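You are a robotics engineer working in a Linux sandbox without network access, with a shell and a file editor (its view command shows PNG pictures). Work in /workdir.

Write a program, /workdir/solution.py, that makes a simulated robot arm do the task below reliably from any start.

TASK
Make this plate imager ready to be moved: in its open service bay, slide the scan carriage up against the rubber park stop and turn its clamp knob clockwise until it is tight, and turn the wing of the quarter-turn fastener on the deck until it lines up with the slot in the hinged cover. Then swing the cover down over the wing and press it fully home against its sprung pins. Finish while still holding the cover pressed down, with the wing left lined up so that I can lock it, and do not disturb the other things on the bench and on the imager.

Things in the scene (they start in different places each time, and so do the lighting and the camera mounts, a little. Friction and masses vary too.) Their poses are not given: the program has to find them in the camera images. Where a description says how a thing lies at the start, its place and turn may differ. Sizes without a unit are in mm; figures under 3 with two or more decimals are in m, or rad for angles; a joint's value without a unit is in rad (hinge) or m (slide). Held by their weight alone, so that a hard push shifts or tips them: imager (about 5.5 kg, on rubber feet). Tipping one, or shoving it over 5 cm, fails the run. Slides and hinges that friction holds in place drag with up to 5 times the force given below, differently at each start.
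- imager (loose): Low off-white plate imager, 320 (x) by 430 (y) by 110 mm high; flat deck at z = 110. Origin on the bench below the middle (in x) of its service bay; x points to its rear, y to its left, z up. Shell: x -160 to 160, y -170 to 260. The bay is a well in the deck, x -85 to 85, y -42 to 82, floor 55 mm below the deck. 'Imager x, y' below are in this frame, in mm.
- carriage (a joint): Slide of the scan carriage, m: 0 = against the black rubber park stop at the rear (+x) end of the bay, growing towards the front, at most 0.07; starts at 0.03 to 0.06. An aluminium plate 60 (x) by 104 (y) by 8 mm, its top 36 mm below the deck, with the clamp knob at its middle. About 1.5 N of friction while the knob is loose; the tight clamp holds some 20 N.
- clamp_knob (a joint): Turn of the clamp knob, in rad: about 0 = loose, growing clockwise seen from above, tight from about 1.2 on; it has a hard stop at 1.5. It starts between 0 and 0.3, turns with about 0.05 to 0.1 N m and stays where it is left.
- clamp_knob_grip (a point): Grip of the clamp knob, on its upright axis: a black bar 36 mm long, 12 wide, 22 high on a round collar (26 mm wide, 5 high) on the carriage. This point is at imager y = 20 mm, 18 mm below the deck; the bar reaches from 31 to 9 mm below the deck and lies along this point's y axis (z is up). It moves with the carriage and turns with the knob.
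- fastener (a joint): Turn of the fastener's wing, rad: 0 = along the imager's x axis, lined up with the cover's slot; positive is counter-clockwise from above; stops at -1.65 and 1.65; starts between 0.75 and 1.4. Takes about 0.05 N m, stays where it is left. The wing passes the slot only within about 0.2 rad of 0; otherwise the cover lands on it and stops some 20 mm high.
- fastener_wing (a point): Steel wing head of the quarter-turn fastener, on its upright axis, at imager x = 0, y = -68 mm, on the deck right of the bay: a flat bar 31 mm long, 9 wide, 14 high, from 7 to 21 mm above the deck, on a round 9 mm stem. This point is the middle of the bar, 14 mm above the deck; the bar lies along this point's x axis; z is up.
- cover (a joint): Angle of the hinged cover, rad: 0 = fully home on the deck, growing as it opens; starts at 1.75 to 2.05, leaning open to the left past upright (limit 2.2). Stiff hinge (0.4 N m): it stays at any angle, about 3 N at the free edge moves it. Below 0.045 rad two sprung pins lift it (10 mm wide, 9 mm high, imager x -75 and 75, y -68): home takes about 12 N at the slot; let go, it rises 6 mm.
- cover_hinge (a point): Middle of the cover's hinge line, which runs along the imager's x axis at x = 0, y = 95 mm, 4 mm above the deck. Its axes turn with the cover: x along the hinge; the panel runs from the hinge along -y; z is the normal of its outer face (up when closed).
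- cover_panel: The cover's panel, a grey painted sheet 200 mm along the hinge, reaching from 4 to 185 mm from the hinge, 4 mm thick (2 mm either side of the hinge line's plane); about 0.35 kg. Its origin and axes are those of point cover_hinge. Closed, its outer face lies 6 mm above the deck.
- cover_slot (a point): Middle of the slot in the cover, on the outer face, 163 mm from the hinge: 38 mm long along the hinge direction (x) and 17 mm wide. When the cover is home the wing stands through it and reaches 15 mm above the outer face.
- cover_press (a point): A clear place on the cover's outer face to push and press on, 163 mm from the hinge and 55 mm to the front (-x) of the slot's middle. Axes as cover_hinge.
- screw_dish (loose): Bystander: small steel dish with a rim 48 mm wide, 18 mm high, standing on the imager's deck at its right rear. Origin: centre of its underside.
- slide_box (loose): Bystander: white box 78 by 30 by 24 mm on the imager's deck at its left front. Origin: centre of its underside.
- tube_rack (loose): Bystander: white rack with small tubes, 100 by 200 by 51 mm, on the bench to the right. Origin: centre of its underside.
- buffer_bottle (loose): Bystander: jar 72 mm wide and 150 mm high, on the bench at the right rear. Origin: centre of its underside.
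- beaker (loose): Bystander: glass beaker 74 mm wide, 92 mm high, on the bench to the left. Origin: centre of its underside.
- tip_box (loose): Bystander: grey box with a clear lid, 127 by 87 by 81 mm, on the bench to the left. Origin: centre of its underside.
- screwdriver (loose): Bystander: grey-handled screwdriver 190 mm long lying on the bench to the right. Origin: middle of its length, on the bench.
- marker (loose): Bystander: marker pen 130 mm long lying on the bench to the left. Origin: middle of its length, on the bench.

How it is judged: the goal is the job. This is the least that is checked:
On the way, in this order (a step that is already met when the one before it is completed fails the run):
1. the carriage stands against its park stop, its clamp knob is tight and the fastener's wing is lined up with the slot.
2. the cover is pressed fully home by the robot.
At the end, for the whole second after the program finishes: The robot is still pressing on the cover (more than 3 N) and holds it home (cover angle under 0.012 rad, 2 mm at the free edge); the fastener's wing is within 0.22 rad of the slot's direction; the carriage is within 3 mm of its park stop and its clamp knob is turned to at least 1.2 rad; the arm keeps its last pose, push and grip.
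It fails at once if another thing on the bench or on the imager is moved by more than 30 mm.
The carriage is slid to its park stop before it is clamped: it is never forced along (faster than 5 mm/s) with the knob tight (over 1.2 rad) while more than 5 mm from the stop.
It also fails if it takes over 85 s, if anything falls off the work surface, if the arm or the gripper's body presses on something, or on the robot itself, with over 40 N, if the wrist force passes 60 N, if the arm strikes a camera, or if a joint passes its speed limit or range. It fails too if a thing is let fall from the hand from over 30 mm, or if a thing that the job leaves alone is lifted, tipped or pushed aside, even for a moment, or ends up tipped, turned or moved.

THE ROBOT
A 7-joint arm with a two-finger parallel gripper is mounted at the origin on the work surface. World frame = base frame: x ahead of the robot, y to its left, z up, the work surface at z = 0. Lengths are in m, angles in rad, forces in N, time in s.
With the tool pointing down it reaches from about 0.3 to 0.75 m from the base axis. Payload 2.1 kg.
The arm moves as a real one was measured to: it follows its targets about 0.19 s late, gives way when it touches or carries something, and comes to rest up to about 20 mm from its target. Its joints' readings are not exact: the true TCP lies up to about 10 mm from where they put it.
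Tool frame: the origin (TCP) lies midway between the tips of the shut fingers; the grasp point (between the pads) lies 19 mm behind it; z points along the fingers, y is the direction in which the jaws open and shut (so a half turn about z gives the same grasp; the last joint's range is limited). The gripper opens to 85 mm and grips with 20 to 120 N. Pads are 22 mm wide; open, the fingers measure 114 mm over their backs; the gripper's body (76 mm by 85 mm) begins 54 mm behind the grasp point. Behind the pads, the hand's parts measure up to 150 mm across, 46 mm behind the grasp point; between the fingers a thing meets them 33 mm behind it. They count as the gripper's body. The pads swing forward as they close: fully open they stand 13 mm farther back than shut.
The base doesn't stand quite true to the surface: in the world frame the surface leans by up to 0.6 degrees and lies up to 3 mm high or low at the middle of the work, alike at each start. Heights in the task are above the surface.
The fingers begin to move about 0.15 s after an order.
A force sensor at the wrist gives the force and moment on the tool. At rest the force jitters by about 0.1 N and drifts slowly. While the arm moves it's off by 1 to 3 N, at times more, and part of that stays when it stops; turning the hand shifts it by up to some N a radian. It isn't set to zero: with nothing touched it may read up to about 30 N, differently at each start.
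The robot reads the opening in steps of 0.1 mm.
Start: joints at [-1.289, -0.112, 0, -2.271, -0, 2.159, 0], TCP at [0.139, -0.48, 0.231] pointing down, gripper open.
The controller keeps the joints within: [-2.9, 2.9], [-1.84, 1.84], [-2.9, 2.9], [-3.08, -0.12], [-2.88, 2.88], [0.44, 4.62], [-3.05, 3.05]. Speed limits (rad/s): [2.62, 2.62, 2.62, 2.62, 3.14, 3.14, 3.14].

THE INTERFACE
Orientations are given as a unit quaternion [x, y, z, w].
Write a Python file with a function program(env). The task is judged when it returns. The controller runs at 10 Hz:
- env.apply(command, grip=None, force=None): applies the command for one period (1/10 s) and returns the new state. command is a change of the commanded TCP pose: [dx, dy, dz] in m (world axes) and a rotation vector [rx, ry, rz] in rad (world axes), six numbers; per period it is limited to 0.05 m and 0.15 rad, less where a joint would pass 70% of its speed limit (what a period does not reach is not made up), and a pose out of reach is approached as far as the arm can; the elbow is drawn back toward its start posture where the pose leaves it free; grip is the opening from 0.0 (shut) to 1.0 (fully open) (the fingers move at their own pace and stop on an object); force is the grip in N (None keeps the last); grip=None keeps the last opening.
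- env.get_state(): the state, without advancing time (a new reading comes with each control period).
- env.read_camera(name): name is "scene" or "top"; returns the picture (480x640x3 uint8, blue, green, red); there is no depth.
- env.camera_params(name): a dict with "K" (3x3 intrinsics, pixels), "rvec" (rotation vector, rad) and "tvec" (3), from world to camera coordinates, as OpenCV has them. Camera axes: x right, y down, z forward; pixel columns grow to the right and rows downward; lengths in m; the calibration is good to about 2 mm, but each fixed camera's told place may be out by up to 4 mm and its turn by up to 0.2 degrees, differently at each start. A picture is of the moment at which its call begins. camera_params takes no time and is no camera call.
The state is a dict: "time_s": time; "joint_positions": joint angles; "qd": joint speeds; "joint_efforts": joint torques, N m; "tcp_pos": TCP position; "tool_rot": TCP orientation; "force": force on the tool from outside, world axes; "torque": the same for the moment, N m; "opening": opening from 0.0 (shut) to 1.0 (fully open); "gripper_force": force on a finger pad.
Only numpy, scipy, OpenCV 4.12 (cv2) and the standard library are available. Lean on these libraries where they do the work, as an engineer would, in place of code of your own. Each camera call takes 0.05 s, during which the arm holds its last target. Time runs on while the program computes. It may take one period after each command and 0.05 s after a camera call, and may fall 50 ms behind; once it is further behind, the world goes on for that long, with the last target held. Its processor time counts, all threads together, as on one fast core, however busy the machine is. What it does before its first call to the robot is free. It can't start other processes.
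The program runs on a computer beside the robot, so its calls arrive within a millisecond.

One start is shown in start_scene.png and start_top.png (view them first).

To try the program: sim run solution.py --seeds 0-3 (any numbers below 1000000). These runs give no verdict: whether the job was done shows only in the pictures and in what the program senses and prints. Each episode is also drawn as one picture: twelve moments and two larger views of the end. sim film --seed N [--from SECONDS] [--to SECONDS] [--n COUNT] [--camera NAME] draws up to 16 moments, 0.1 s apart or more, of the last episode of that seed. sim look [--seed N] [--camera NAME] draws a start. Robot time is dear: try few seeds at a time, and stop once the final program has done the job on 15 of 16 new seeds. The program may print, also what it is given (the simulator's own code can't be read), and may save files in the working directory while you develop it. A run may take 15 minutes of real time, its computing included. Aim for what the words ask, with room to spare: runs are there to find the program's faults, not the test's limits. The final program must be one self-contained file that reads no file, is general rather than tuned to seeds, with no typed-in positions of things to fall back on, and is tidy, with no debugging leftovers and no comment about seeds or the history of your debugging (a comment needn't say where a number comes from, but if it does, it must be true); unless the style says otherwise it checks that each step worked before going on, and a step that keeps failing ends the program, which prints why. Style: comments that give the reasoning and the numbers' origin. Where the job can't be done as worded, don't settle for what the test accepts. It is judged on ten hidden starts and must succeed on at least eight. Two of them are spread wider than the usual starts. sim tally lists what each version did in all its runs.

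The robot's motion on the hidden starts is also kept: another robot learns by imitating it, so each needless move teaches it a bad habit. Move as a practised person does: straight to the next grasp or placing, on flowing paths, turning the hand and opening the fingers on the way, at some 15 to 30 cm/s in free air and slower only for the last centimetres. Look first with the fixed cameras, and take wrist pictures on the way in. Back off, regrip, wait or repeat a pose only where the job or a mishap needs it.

View /workdir/start_scene.png

View /workdir/start_top.png

```bash
cd /workdir; ls -la; sim --help; sim run --help; sim look --help; sim film --help; python3 -V; nproc
```

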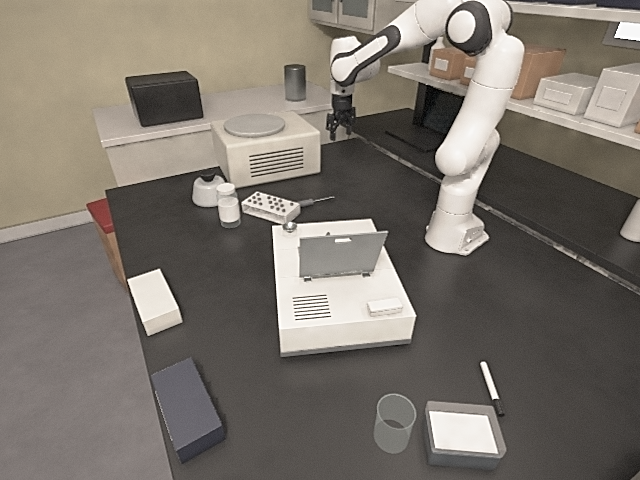

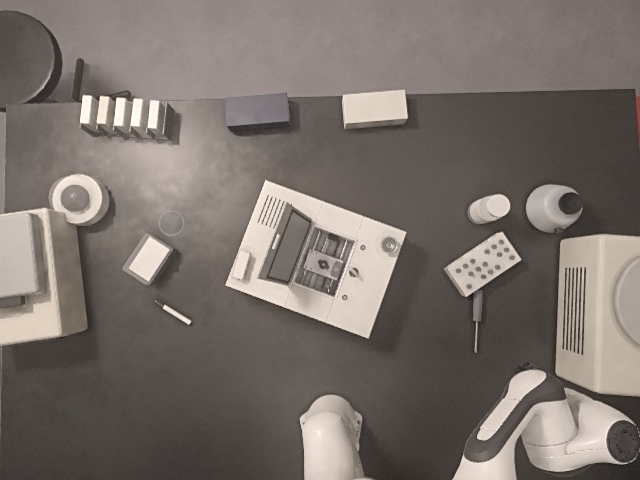

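```text
total 812
drwxr-xr-x  3 agent agent   4096 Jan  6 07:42 .
drwxr-xr-x 23 root  root    4096 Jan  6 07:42 ..
drwxr-xr-x  2 agent agent   4096 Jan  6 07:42 pics
-rw-r--r--  1 agent agent 436752 Jan  1  1970 start_scene.png
-rw-r--r--  1 agent agent 378833 Jan  1  1970 start_top.png
usage: sim [-h] {run,look,film,tally} ...

positional arguments:
  {run,look,film,tally}

options:
  -h, --help            show this help message and exit
usage: sim run [-h] [--seeds SEEDS] [--film] program

positional arguments:
  program

options:
  -h, --help     show this help message and exit
  --seeds SEEDS
  --film
usage: sim look [-h] [--seed SEED] [--camera CAMERA]

options:
  -h, --help       show this help message and exit
  --seed SEED
  --camera CAMERA
usage: sim film [-h] [--seed SEED] [--from START] [--to STOP] [--n N]
                [--camera CAMERA]

options:
  -h, --help       show this help message and exit
  --seed SEED
  --from START
  --to STOP
  --n N
  --camera CAMERA
Python 3.13.15
4
```

```bash
cd /workdir; mkdir -p d; cat > grab.py <<'E'
import numpy as np, cv2, pickle, os, time
def program(env):
    s=env.get_state()
    d={'s':s}
    for c in ('top','scene'):
        d[c]=env.read_camera(c); d[c+'_p']=env.camera_params(c)
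    d['top2']=env.read_camera('top')
    n=len([f for f in os.listdir('d') if f.startswith('g')])
    pickle.dump(d,open(f'd/g{n}.pkl','wb'))
    print(n,s,d['top_p'],d['scene_p'])
E
time sim run grab.py --seeds 0-1; ls d pics; sim tally
```

```text
seed 0: ran (1.45 s)
  peaks (forces smoothed over 0.04 s; joint_speed as a share of its limit): {'wrist_N': 0.04, 'joint_speed': 0.0}
  printed:
    1 {'time_s': 0.0, 'joint_positions': array([-1.28900811e+00, -1.09349646e-01,  1.54870328e-05, -2.27008354e+00,
           -2.04490777e-07,  2.15923007e+00,  1.52484850e-05]), 'qd': array([-0.00073816, -0.00048013, -0.00094236, -0.00022676,  0.0003535 ,
            0.00111472, -0.00053304]), 'joint_efforts': array([  0.04276063, -27.20783219,  -0.06116631,  22.8423613 ,
             0.65605149,   2.39755412,  -0.05480488]), 'tcp_pos': array([ 0.13906908, -0.48036411,  0.23051674]), 'tool_rot': array([ 7.99397683e-01, -6.00801781e-01, -6.01641978e-04, -4.50997152e-04]), 'force': array([  4.49370572,   8.68016944, -14.54204336]), 'torque': array([ 0.28366083, -0.01415698,  0.07752906]), 'gripper_force': 0.0, 'opening': 0.9998360655737705} {'K': array([[428.35097008,   0.        , 315.59778347],
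           [  0.        , 428.35097008, 243.31095475],
           [  0.        ,   0.        ,   1.        ]]), 'rvec': array([ 2.179181  , -2.19115808,  0.10156857]), 'tvec': array([0.01788331, 0.54670309, 1.2699447 ])} {'K': array([[382.33658499,   0.        , 315.83834642],
           [  0.        , 382.33658499, 242.27094755],
           [  0.        ,   0.        ,   1.        ]]), 'rvec': array([ 0.64624046,  2.57831258, -1.23139005]), 'tvec': array([ 0.44379769, -0.04450326,  1.33112429])}
seed 1: ran (1.45 s)
  peaks (forces smoothed over 0.04 s; joint_speed as a share of its limit): {'wrist_N': 0.04, 'joint_speed': 0.0}
  printed:
    0 {'time_s': 0.0, 'joint_positions': array([-1.28899835e+00, -1.09340701e-01,  1.87531775e-06, -2.27009326e+00,
            2.55269620e-06,  2.15925589e+00, -4.04361585e-06]), 'qd': array([-0.00062061, -0.00018161,  0.00059125,  0.00046864,  0.0004544 ,
            0.00050456, -0.00030274]), 'joint_efforts': array([  0.04430693, -27.1963263 ,  -0.055635  ,  22.85605779,
             0.6663008 ,   2.40197319,  -0.05498503]), 'tcp_pos': array([ 0.13906851, -0.48036655,  0.23051013]), 'tool_rot': array([ 7.99401888e-01, -6.00796190e-01, -5.97641511e-04, -4.50364272e-04]), 'force': array([ 1.30457456, -8.24421002, -3.74903021]), 'torque': array([ 0.02100283, -0.01346972,  0.02246966]), 'gripper_force': 0.0, 'opening': 0.9998360655737705} {'K': array([[428.35097008,   0.        , 315.59778347],
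           [  0.        , 428.35097008, 243.31095475],
           [  0.        ,   0.        ,   1.        ]]), 'rvec': array([ 2.15704277, -2.20028868,  0.10872989]), 'tvec': array([0.03829574, 0.5453555 , 1.28852617])} {'K': array([[382.33658499,   0.        , 315.83834642],
           [  0.        , 382.33658499, 242.27094755],
           [  0.        ,   0.        ,   1.        ]]), 'rvec': array([ 0.67291283,  2.55776166, -1.23598233]), 'tvec': array([ 0.43365543, -0.05642679,  1.30168549])}
2 run
d:
g0.pkl
g1.pkl

pics:
version 1, grab.py: 2 runs, on seeds 0-1; peak wrist force 0 N, highest fall 0 mm, largest shift of a thing to be left alone 0 mm
The program as it stands hasn't run.

real	0m4.169s
user	0m0.032s
sys	0m0.003s
```

```bash
cd /workdir; cat > grab.py <<'E'
import numpy as np, cv2, pickle, os, time
def program(env):
    s=env.get_state()
    d={'s':s}
    for c in ('top','scene'):
        d[c]=env.read_camera(c); d[c+'_p']=env.camera_params(c)
    d['top2']=env.read_camera('top')
    d['tops']=[env.read_camera('top') for i in range(2)]
    n=int(d['top_p']['tvec'][0]*1e7)
    pickle.dump(d,open(f'd/h{n}.pkl','wb'))
    print(n)
E
sim run grab.py --seeds 2-9 | grep -v peaks; ls d
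cat > v.py <<'E'
import pickle,cv2,numpy as np,glob
fs=sorted(glob.glob('d/*.pkl'))
T=[];S=[]
for f in fs:
    d=pickle.load(open(f,'rb'))
    T.append(d['top'][130:390,180:480]);S.append(d['scene'][150:410,200:500])
cv2.imwrite('t.png',np.vstack([np.hstack(T[:5]),np.hstack(T[5:10]),np.hstack(S[:5]),np.hstack(S[5:10])]))
d=pickle.load(open(fs[0],'rb'))
print(np.std(d['top'].astype(float)-d['top2']))
im=cv2.imread('start_top.png')
cv2.imwrite('z.png',cv2.resize(im[170:350,215:420],None,fx=6,fy=6,interpolation=cv2.INTER_CUBIC))
im=cv2.imread('start_scene.png')
cv2.imwrite('z2.png',cv2.resize(im[200:370,250:430],None,fx=6,fy=6,interpolation=cv2.INTER_CUBIC))
E
python3 v.py
```

View /workdir/t.png

View /workdir/z.png

View /workdir/z2.png

```text
seed 2: ran (1.55 s)
  printed:
    40872
seed 3: ran (1.55 s)
  printed:
    317761
seed 4: ran (1.55 s)
  printed:
    289805
seed 5: ran (1.55 s)
  printed:
    238434
seed 6: ran (1.55 s)
  printed:
    64992
seed 7: ran (1.55 s)
  printed:
    258749
seed 8: ran (1.55 s)
  printed:
    -72660
seed 9: ran (1.55 s)
  printed:
    354486
8 run
g0.pkl
g1.pkl
h-72660.pkl
h238434.pkl
h258749.pkl
h289805.pkl
h317761.pkl
h354486.pkl
h40872.pkl
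h64992.pkl
2.4398378885484924
```

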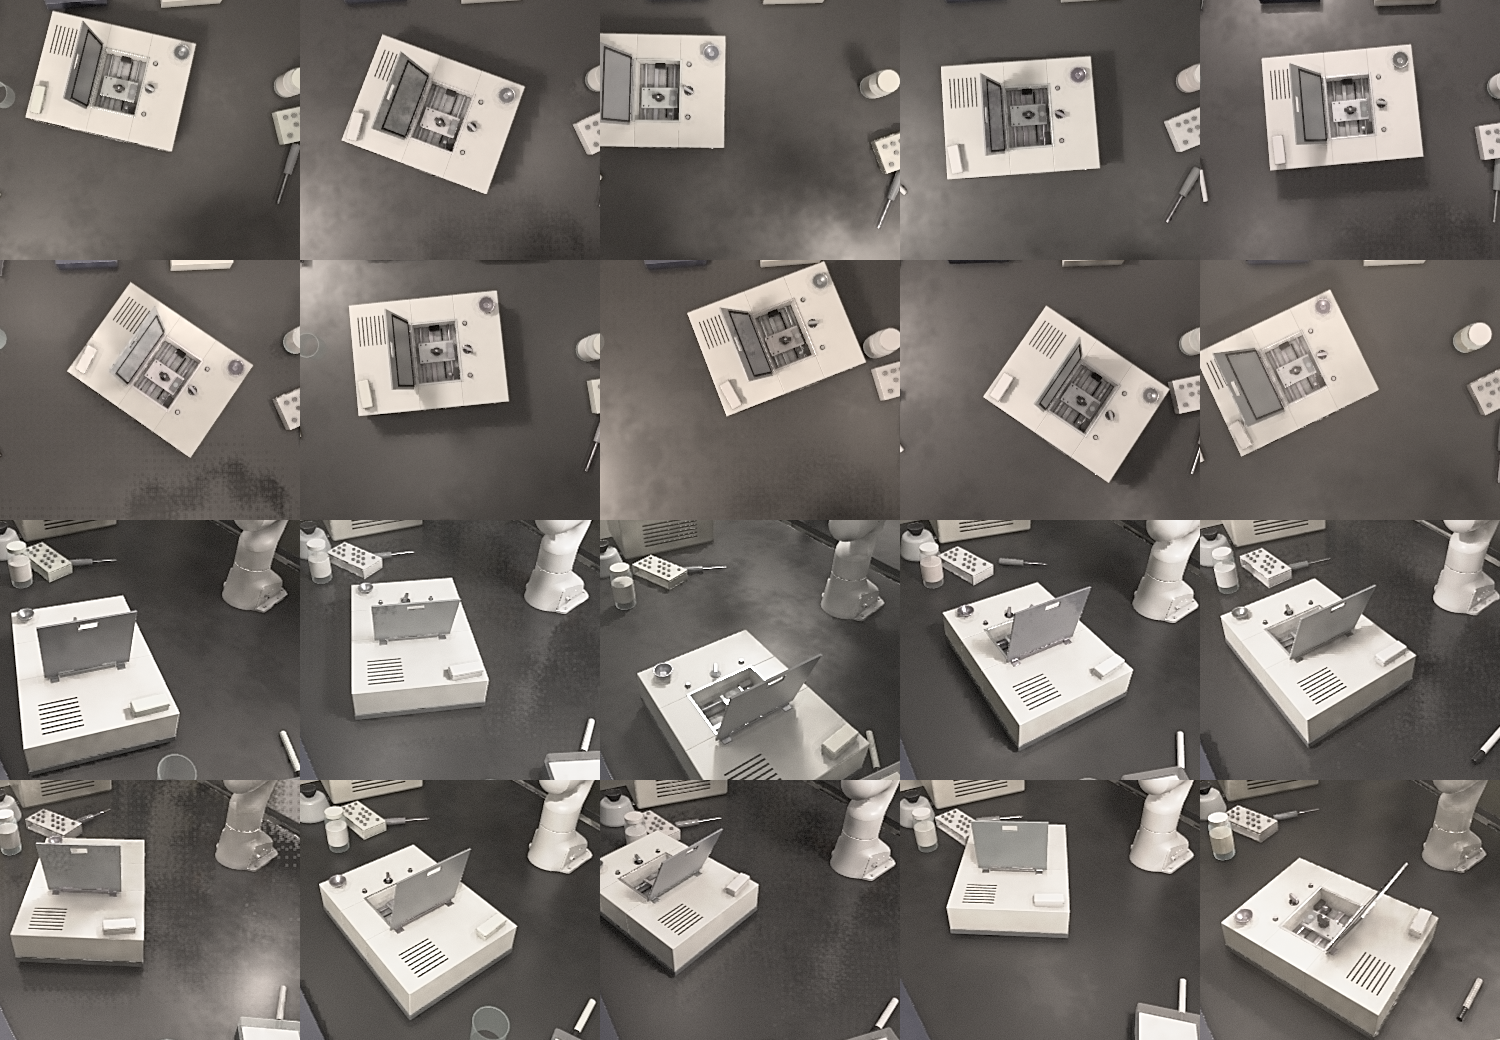

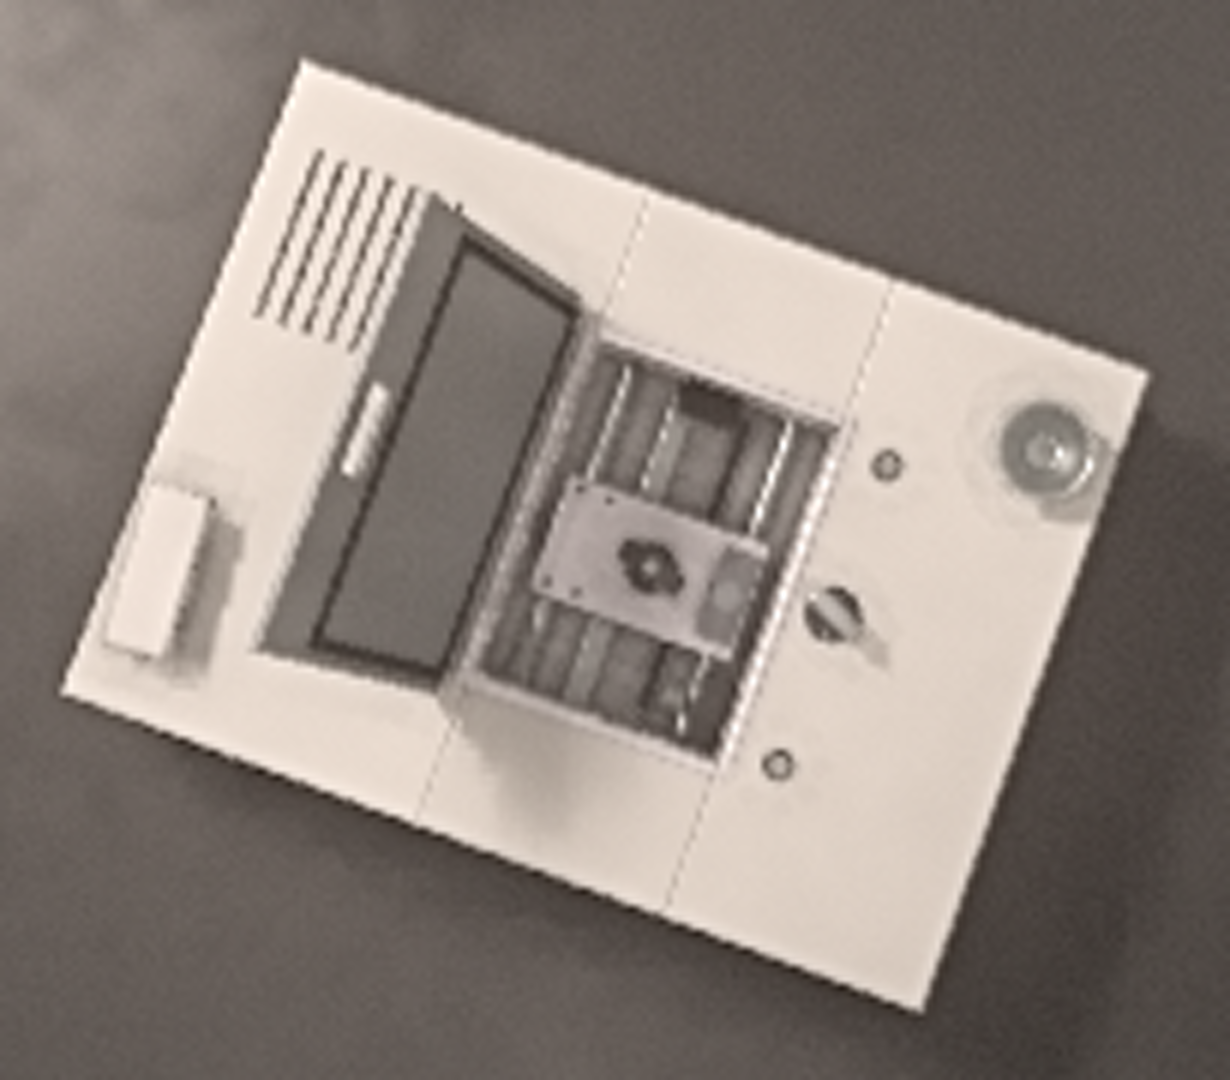

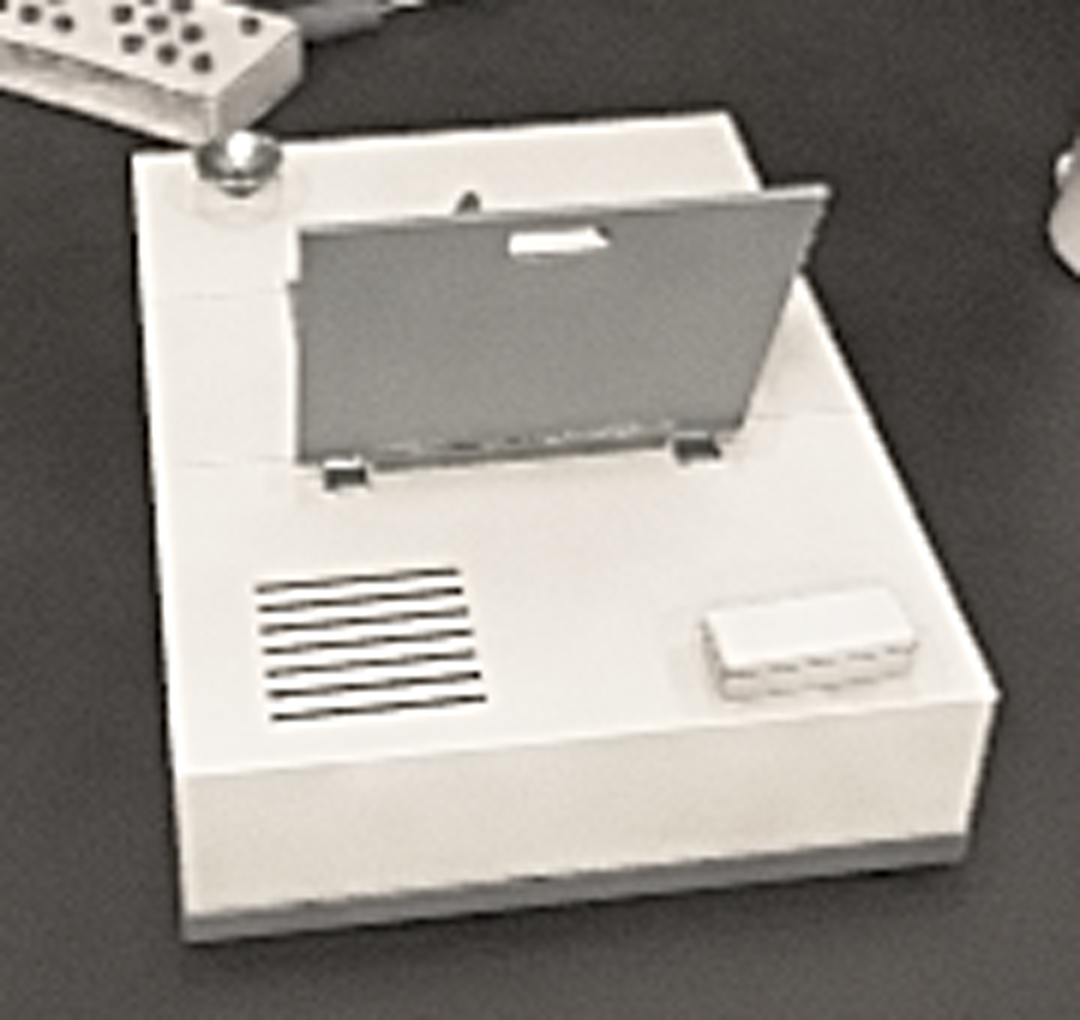

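```bash
cd /workdir; cat > per.py <<'E'
import numpy as np, cv2
from scipy.ndimage import map_coordinates
from scipy.optimize import least_squares
from scipy.spatial.transform import Rotation as Rot
DECK=0.110
class View:
    def __init__(s,img,p):
        s.gray=cv2.cvtColor(img,cv2.COLOR_BGR2GRAY).astype(np.float32)
        s.K=np.asarray(p['K']);s.R=Rot.from_rotvec(np.ravel(p['rvec'])).as_matrix();s.t=np.ravel(p['tvec'])
        s.eye=-s.R.T@s.t
    def project(s,P):
        c=(P@s.R.T+s.t)@s.K.T
        return c[...,:2]/c[...,2:]
    def sample(s,P):
        uv=s.project(P)
        return map_coordinates(s.gray,[uv[...,1],uv[...,0]],order=1,mode='nearest')
def W(pose,P):
    c,s=np.cos(pose[2]),np.sin(pose[2])
    return np.asarray(P)@np.array([[c,s,0],[-s,c,0],[0,0,1]])+[pose[0],pose[1],DECK]
def grid(xs,ys,z):
    X,Y=np.meshgrid(xs,ys,indexing='ij');return np.stack([X,Y,np.full_like(X,z)],-1)
def coarse(v):
    st=0.008
    xs=np.arange(0.05,1.0,st);ys=np.arange(-0.65,0.65,st)
    im=v.sample(grid(xs,ys,DECK))
    n=42;g=grid(np.arange(-n,n+1)*st,np.arange(-n,n+1)*st,0)
    best=(-9,)
    for yaw in np.arange(-1.3,1.31,0.065):
        c,s=np.cos(yaw),np.sin(yaw)
        x=c*g[...,0]+s*g[...,1];y=-s*g[...,0]+c*g[...,1]
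        out=np.maximum(abs(x)-.16,abs(y-.045)-.215)
        bay=(abs(x)<.085)&(abs(y-.02)<.062)
        cover=(abs(x)<.12)&(y>.082)&(y<.22)
        k=np.zeros(x.shape,np.float32)
        pos=(out<0)&~bay&~cover; neg=(out>0)&(out<.03)
        k[pos]=1/pos.sum();k[neg]=-.7/neg.sum();k[bay]=-.3/bay.sum()
        r=cv2.filter2D(im,-1,k,borderType=cv2.BORDER_REPLICATE)
        i,j=np.unravel_index(r.argmax(),r.shape)
        if r[i,j]>best[0]:best=(r[i,j],np.array([xs[i],ys[j],yaw]))
    return best
def fine(v,pose):
    P=[];N=[]
    for x,n in((.16,1),(-.16,-1)):
        for y in np.linspace(-.16,.25,42):P.append((x,y,0));N.append((n,0,0))
    for y,n in((.26,1),(-.17,-1)):
        for x in np.linspace(-.15,.15,31):P.append((x,y,0));N.append((0,n,0))
    P=np.array(P);N=np.array(N,float)
    for reach in(.018,.006):
        d=np.arange(-reach,reach+1e-9,.0005)
        L=P[:,None]+d[None,:,None]*N[:,None]
        drop=v.sample(W(pose,L-.0015*N[:,None]))-v.sample(W(pose,L+.0015*N[:,None]))
        E=W(pose,P+d[drop.argmax(1)][:,None]*N)
        def res(q):
            return np.sum((E-W(q,P*[q[3],q[3],1]))*(W(q,N)-W(q,[0,0,0])),1)
        f=least_squares(res,[*pose[:3],1],loss='cauchy',f_scale=.001)
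        pose=f.x
    return pose,np.mean(abs(f.fun)<.002),f.fun
if __name__=='__main__':
    import pickle,glob,time
    A=[];B=[]
    for f in sorted(glob.glob('d/[gh]*.pkl')):
        d=pickle.load(open(f,'rb'));v=View(d['top'],d['top_p']);t=time.time()
        sc,p0=coarse(v);p,q,r=fine(v,p0);print(f,round(sc),p0.round(3),p.round(4),q.round(2),round(time.time()-t,2),v.eye.round(3))
        def R(z,xs,ys):
            uv=v.project(W(p,grid(xs,ys,z))).astype(np.float32)
            return cv2.remap(d['top'],uv[...,0],uv[...,1],cv2.INTER_CUBIC)
        A.append(R(-.030,np.arange(.1,-.1,-.0005),np.arange(.1,-.1,-.0005)))
        B.append(R(.014,np.arange(.03,-.03,-.00015)[:400],np.arange(-.038,-.098,-.00015)[:400]))
    cv2.imwrite('t.png',np.vstack([np.hstack(A[:5]),np.hstack(A[5:10]),np.hstack(B[:5]),np.hstack(B[5:10])]))
E
python3 per.py
```

View /workdir/t.png

```text
d/g0.pkl 119 [ 0.626  0.054 -0.26 ] [ 0.6258  0.0536 -0.2498  1.0022] 0.97 0.07 [0.427 0.04  1.333]
d/g1.pkl 110 [ 0.522 -0.018 -0.39 ] [ 0.5252 -0.0199 -0.3598  1.0044] 1.0 0.06 [0.442 0.03  1.31 ]
d/h-72660.pkl 106 [ 0.594  0.214 -0.   ] [0.5964 0.2132 0.0095 1.0022] 1.0 0.06 [0.457 0.05  1.327]
d/h238434.pkl 116 [0.522 0.022 0.065] [0.5221 0.0195 0.0579 1.0027] 0.99 0.06 [0.435 0.052 1.324]
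d/h258749.pkl 112 [ 0.562 -0.018  0.13 ] [ 0.5609 -0.0187  0.1203  1.003 ] 1.0 0.06 [0.424 0.031 1.316]
d/h289805.pkl 103 [ 0.538 -0.074 -0.585] [ 0.5354 -0.0704 -0.5964  1.002 ] 1.0 0.06 [0.427 0.027 1.337]
d/h317761.pkl 112 [0.586 0.022 0.13 ] [0.5833 0.0228 0.1233 1.0049] 1.0 0.06 [0.449 0.041 1.337]
d/h354486.pkl 111 [ 0.666 -0.138  0.325] [ 0.6633 -0.1398  0.3431  1.006 ] 1.0 0.06 [0.435 0.039 1.336]
d/h40872.pkl 116 [ 0.466 -0.138 -0.585] [ 0.4636 -0.1404 -0.5829  1.0073] 1.0 0.06 [0.436 0.058 1.335]
d/h64992.pkl 96 [0.562 0.118 0.455] [0.5654 0.1149 0.4623 1.0021] 0.99 0.06 [0.464 0.026 1.325]
```

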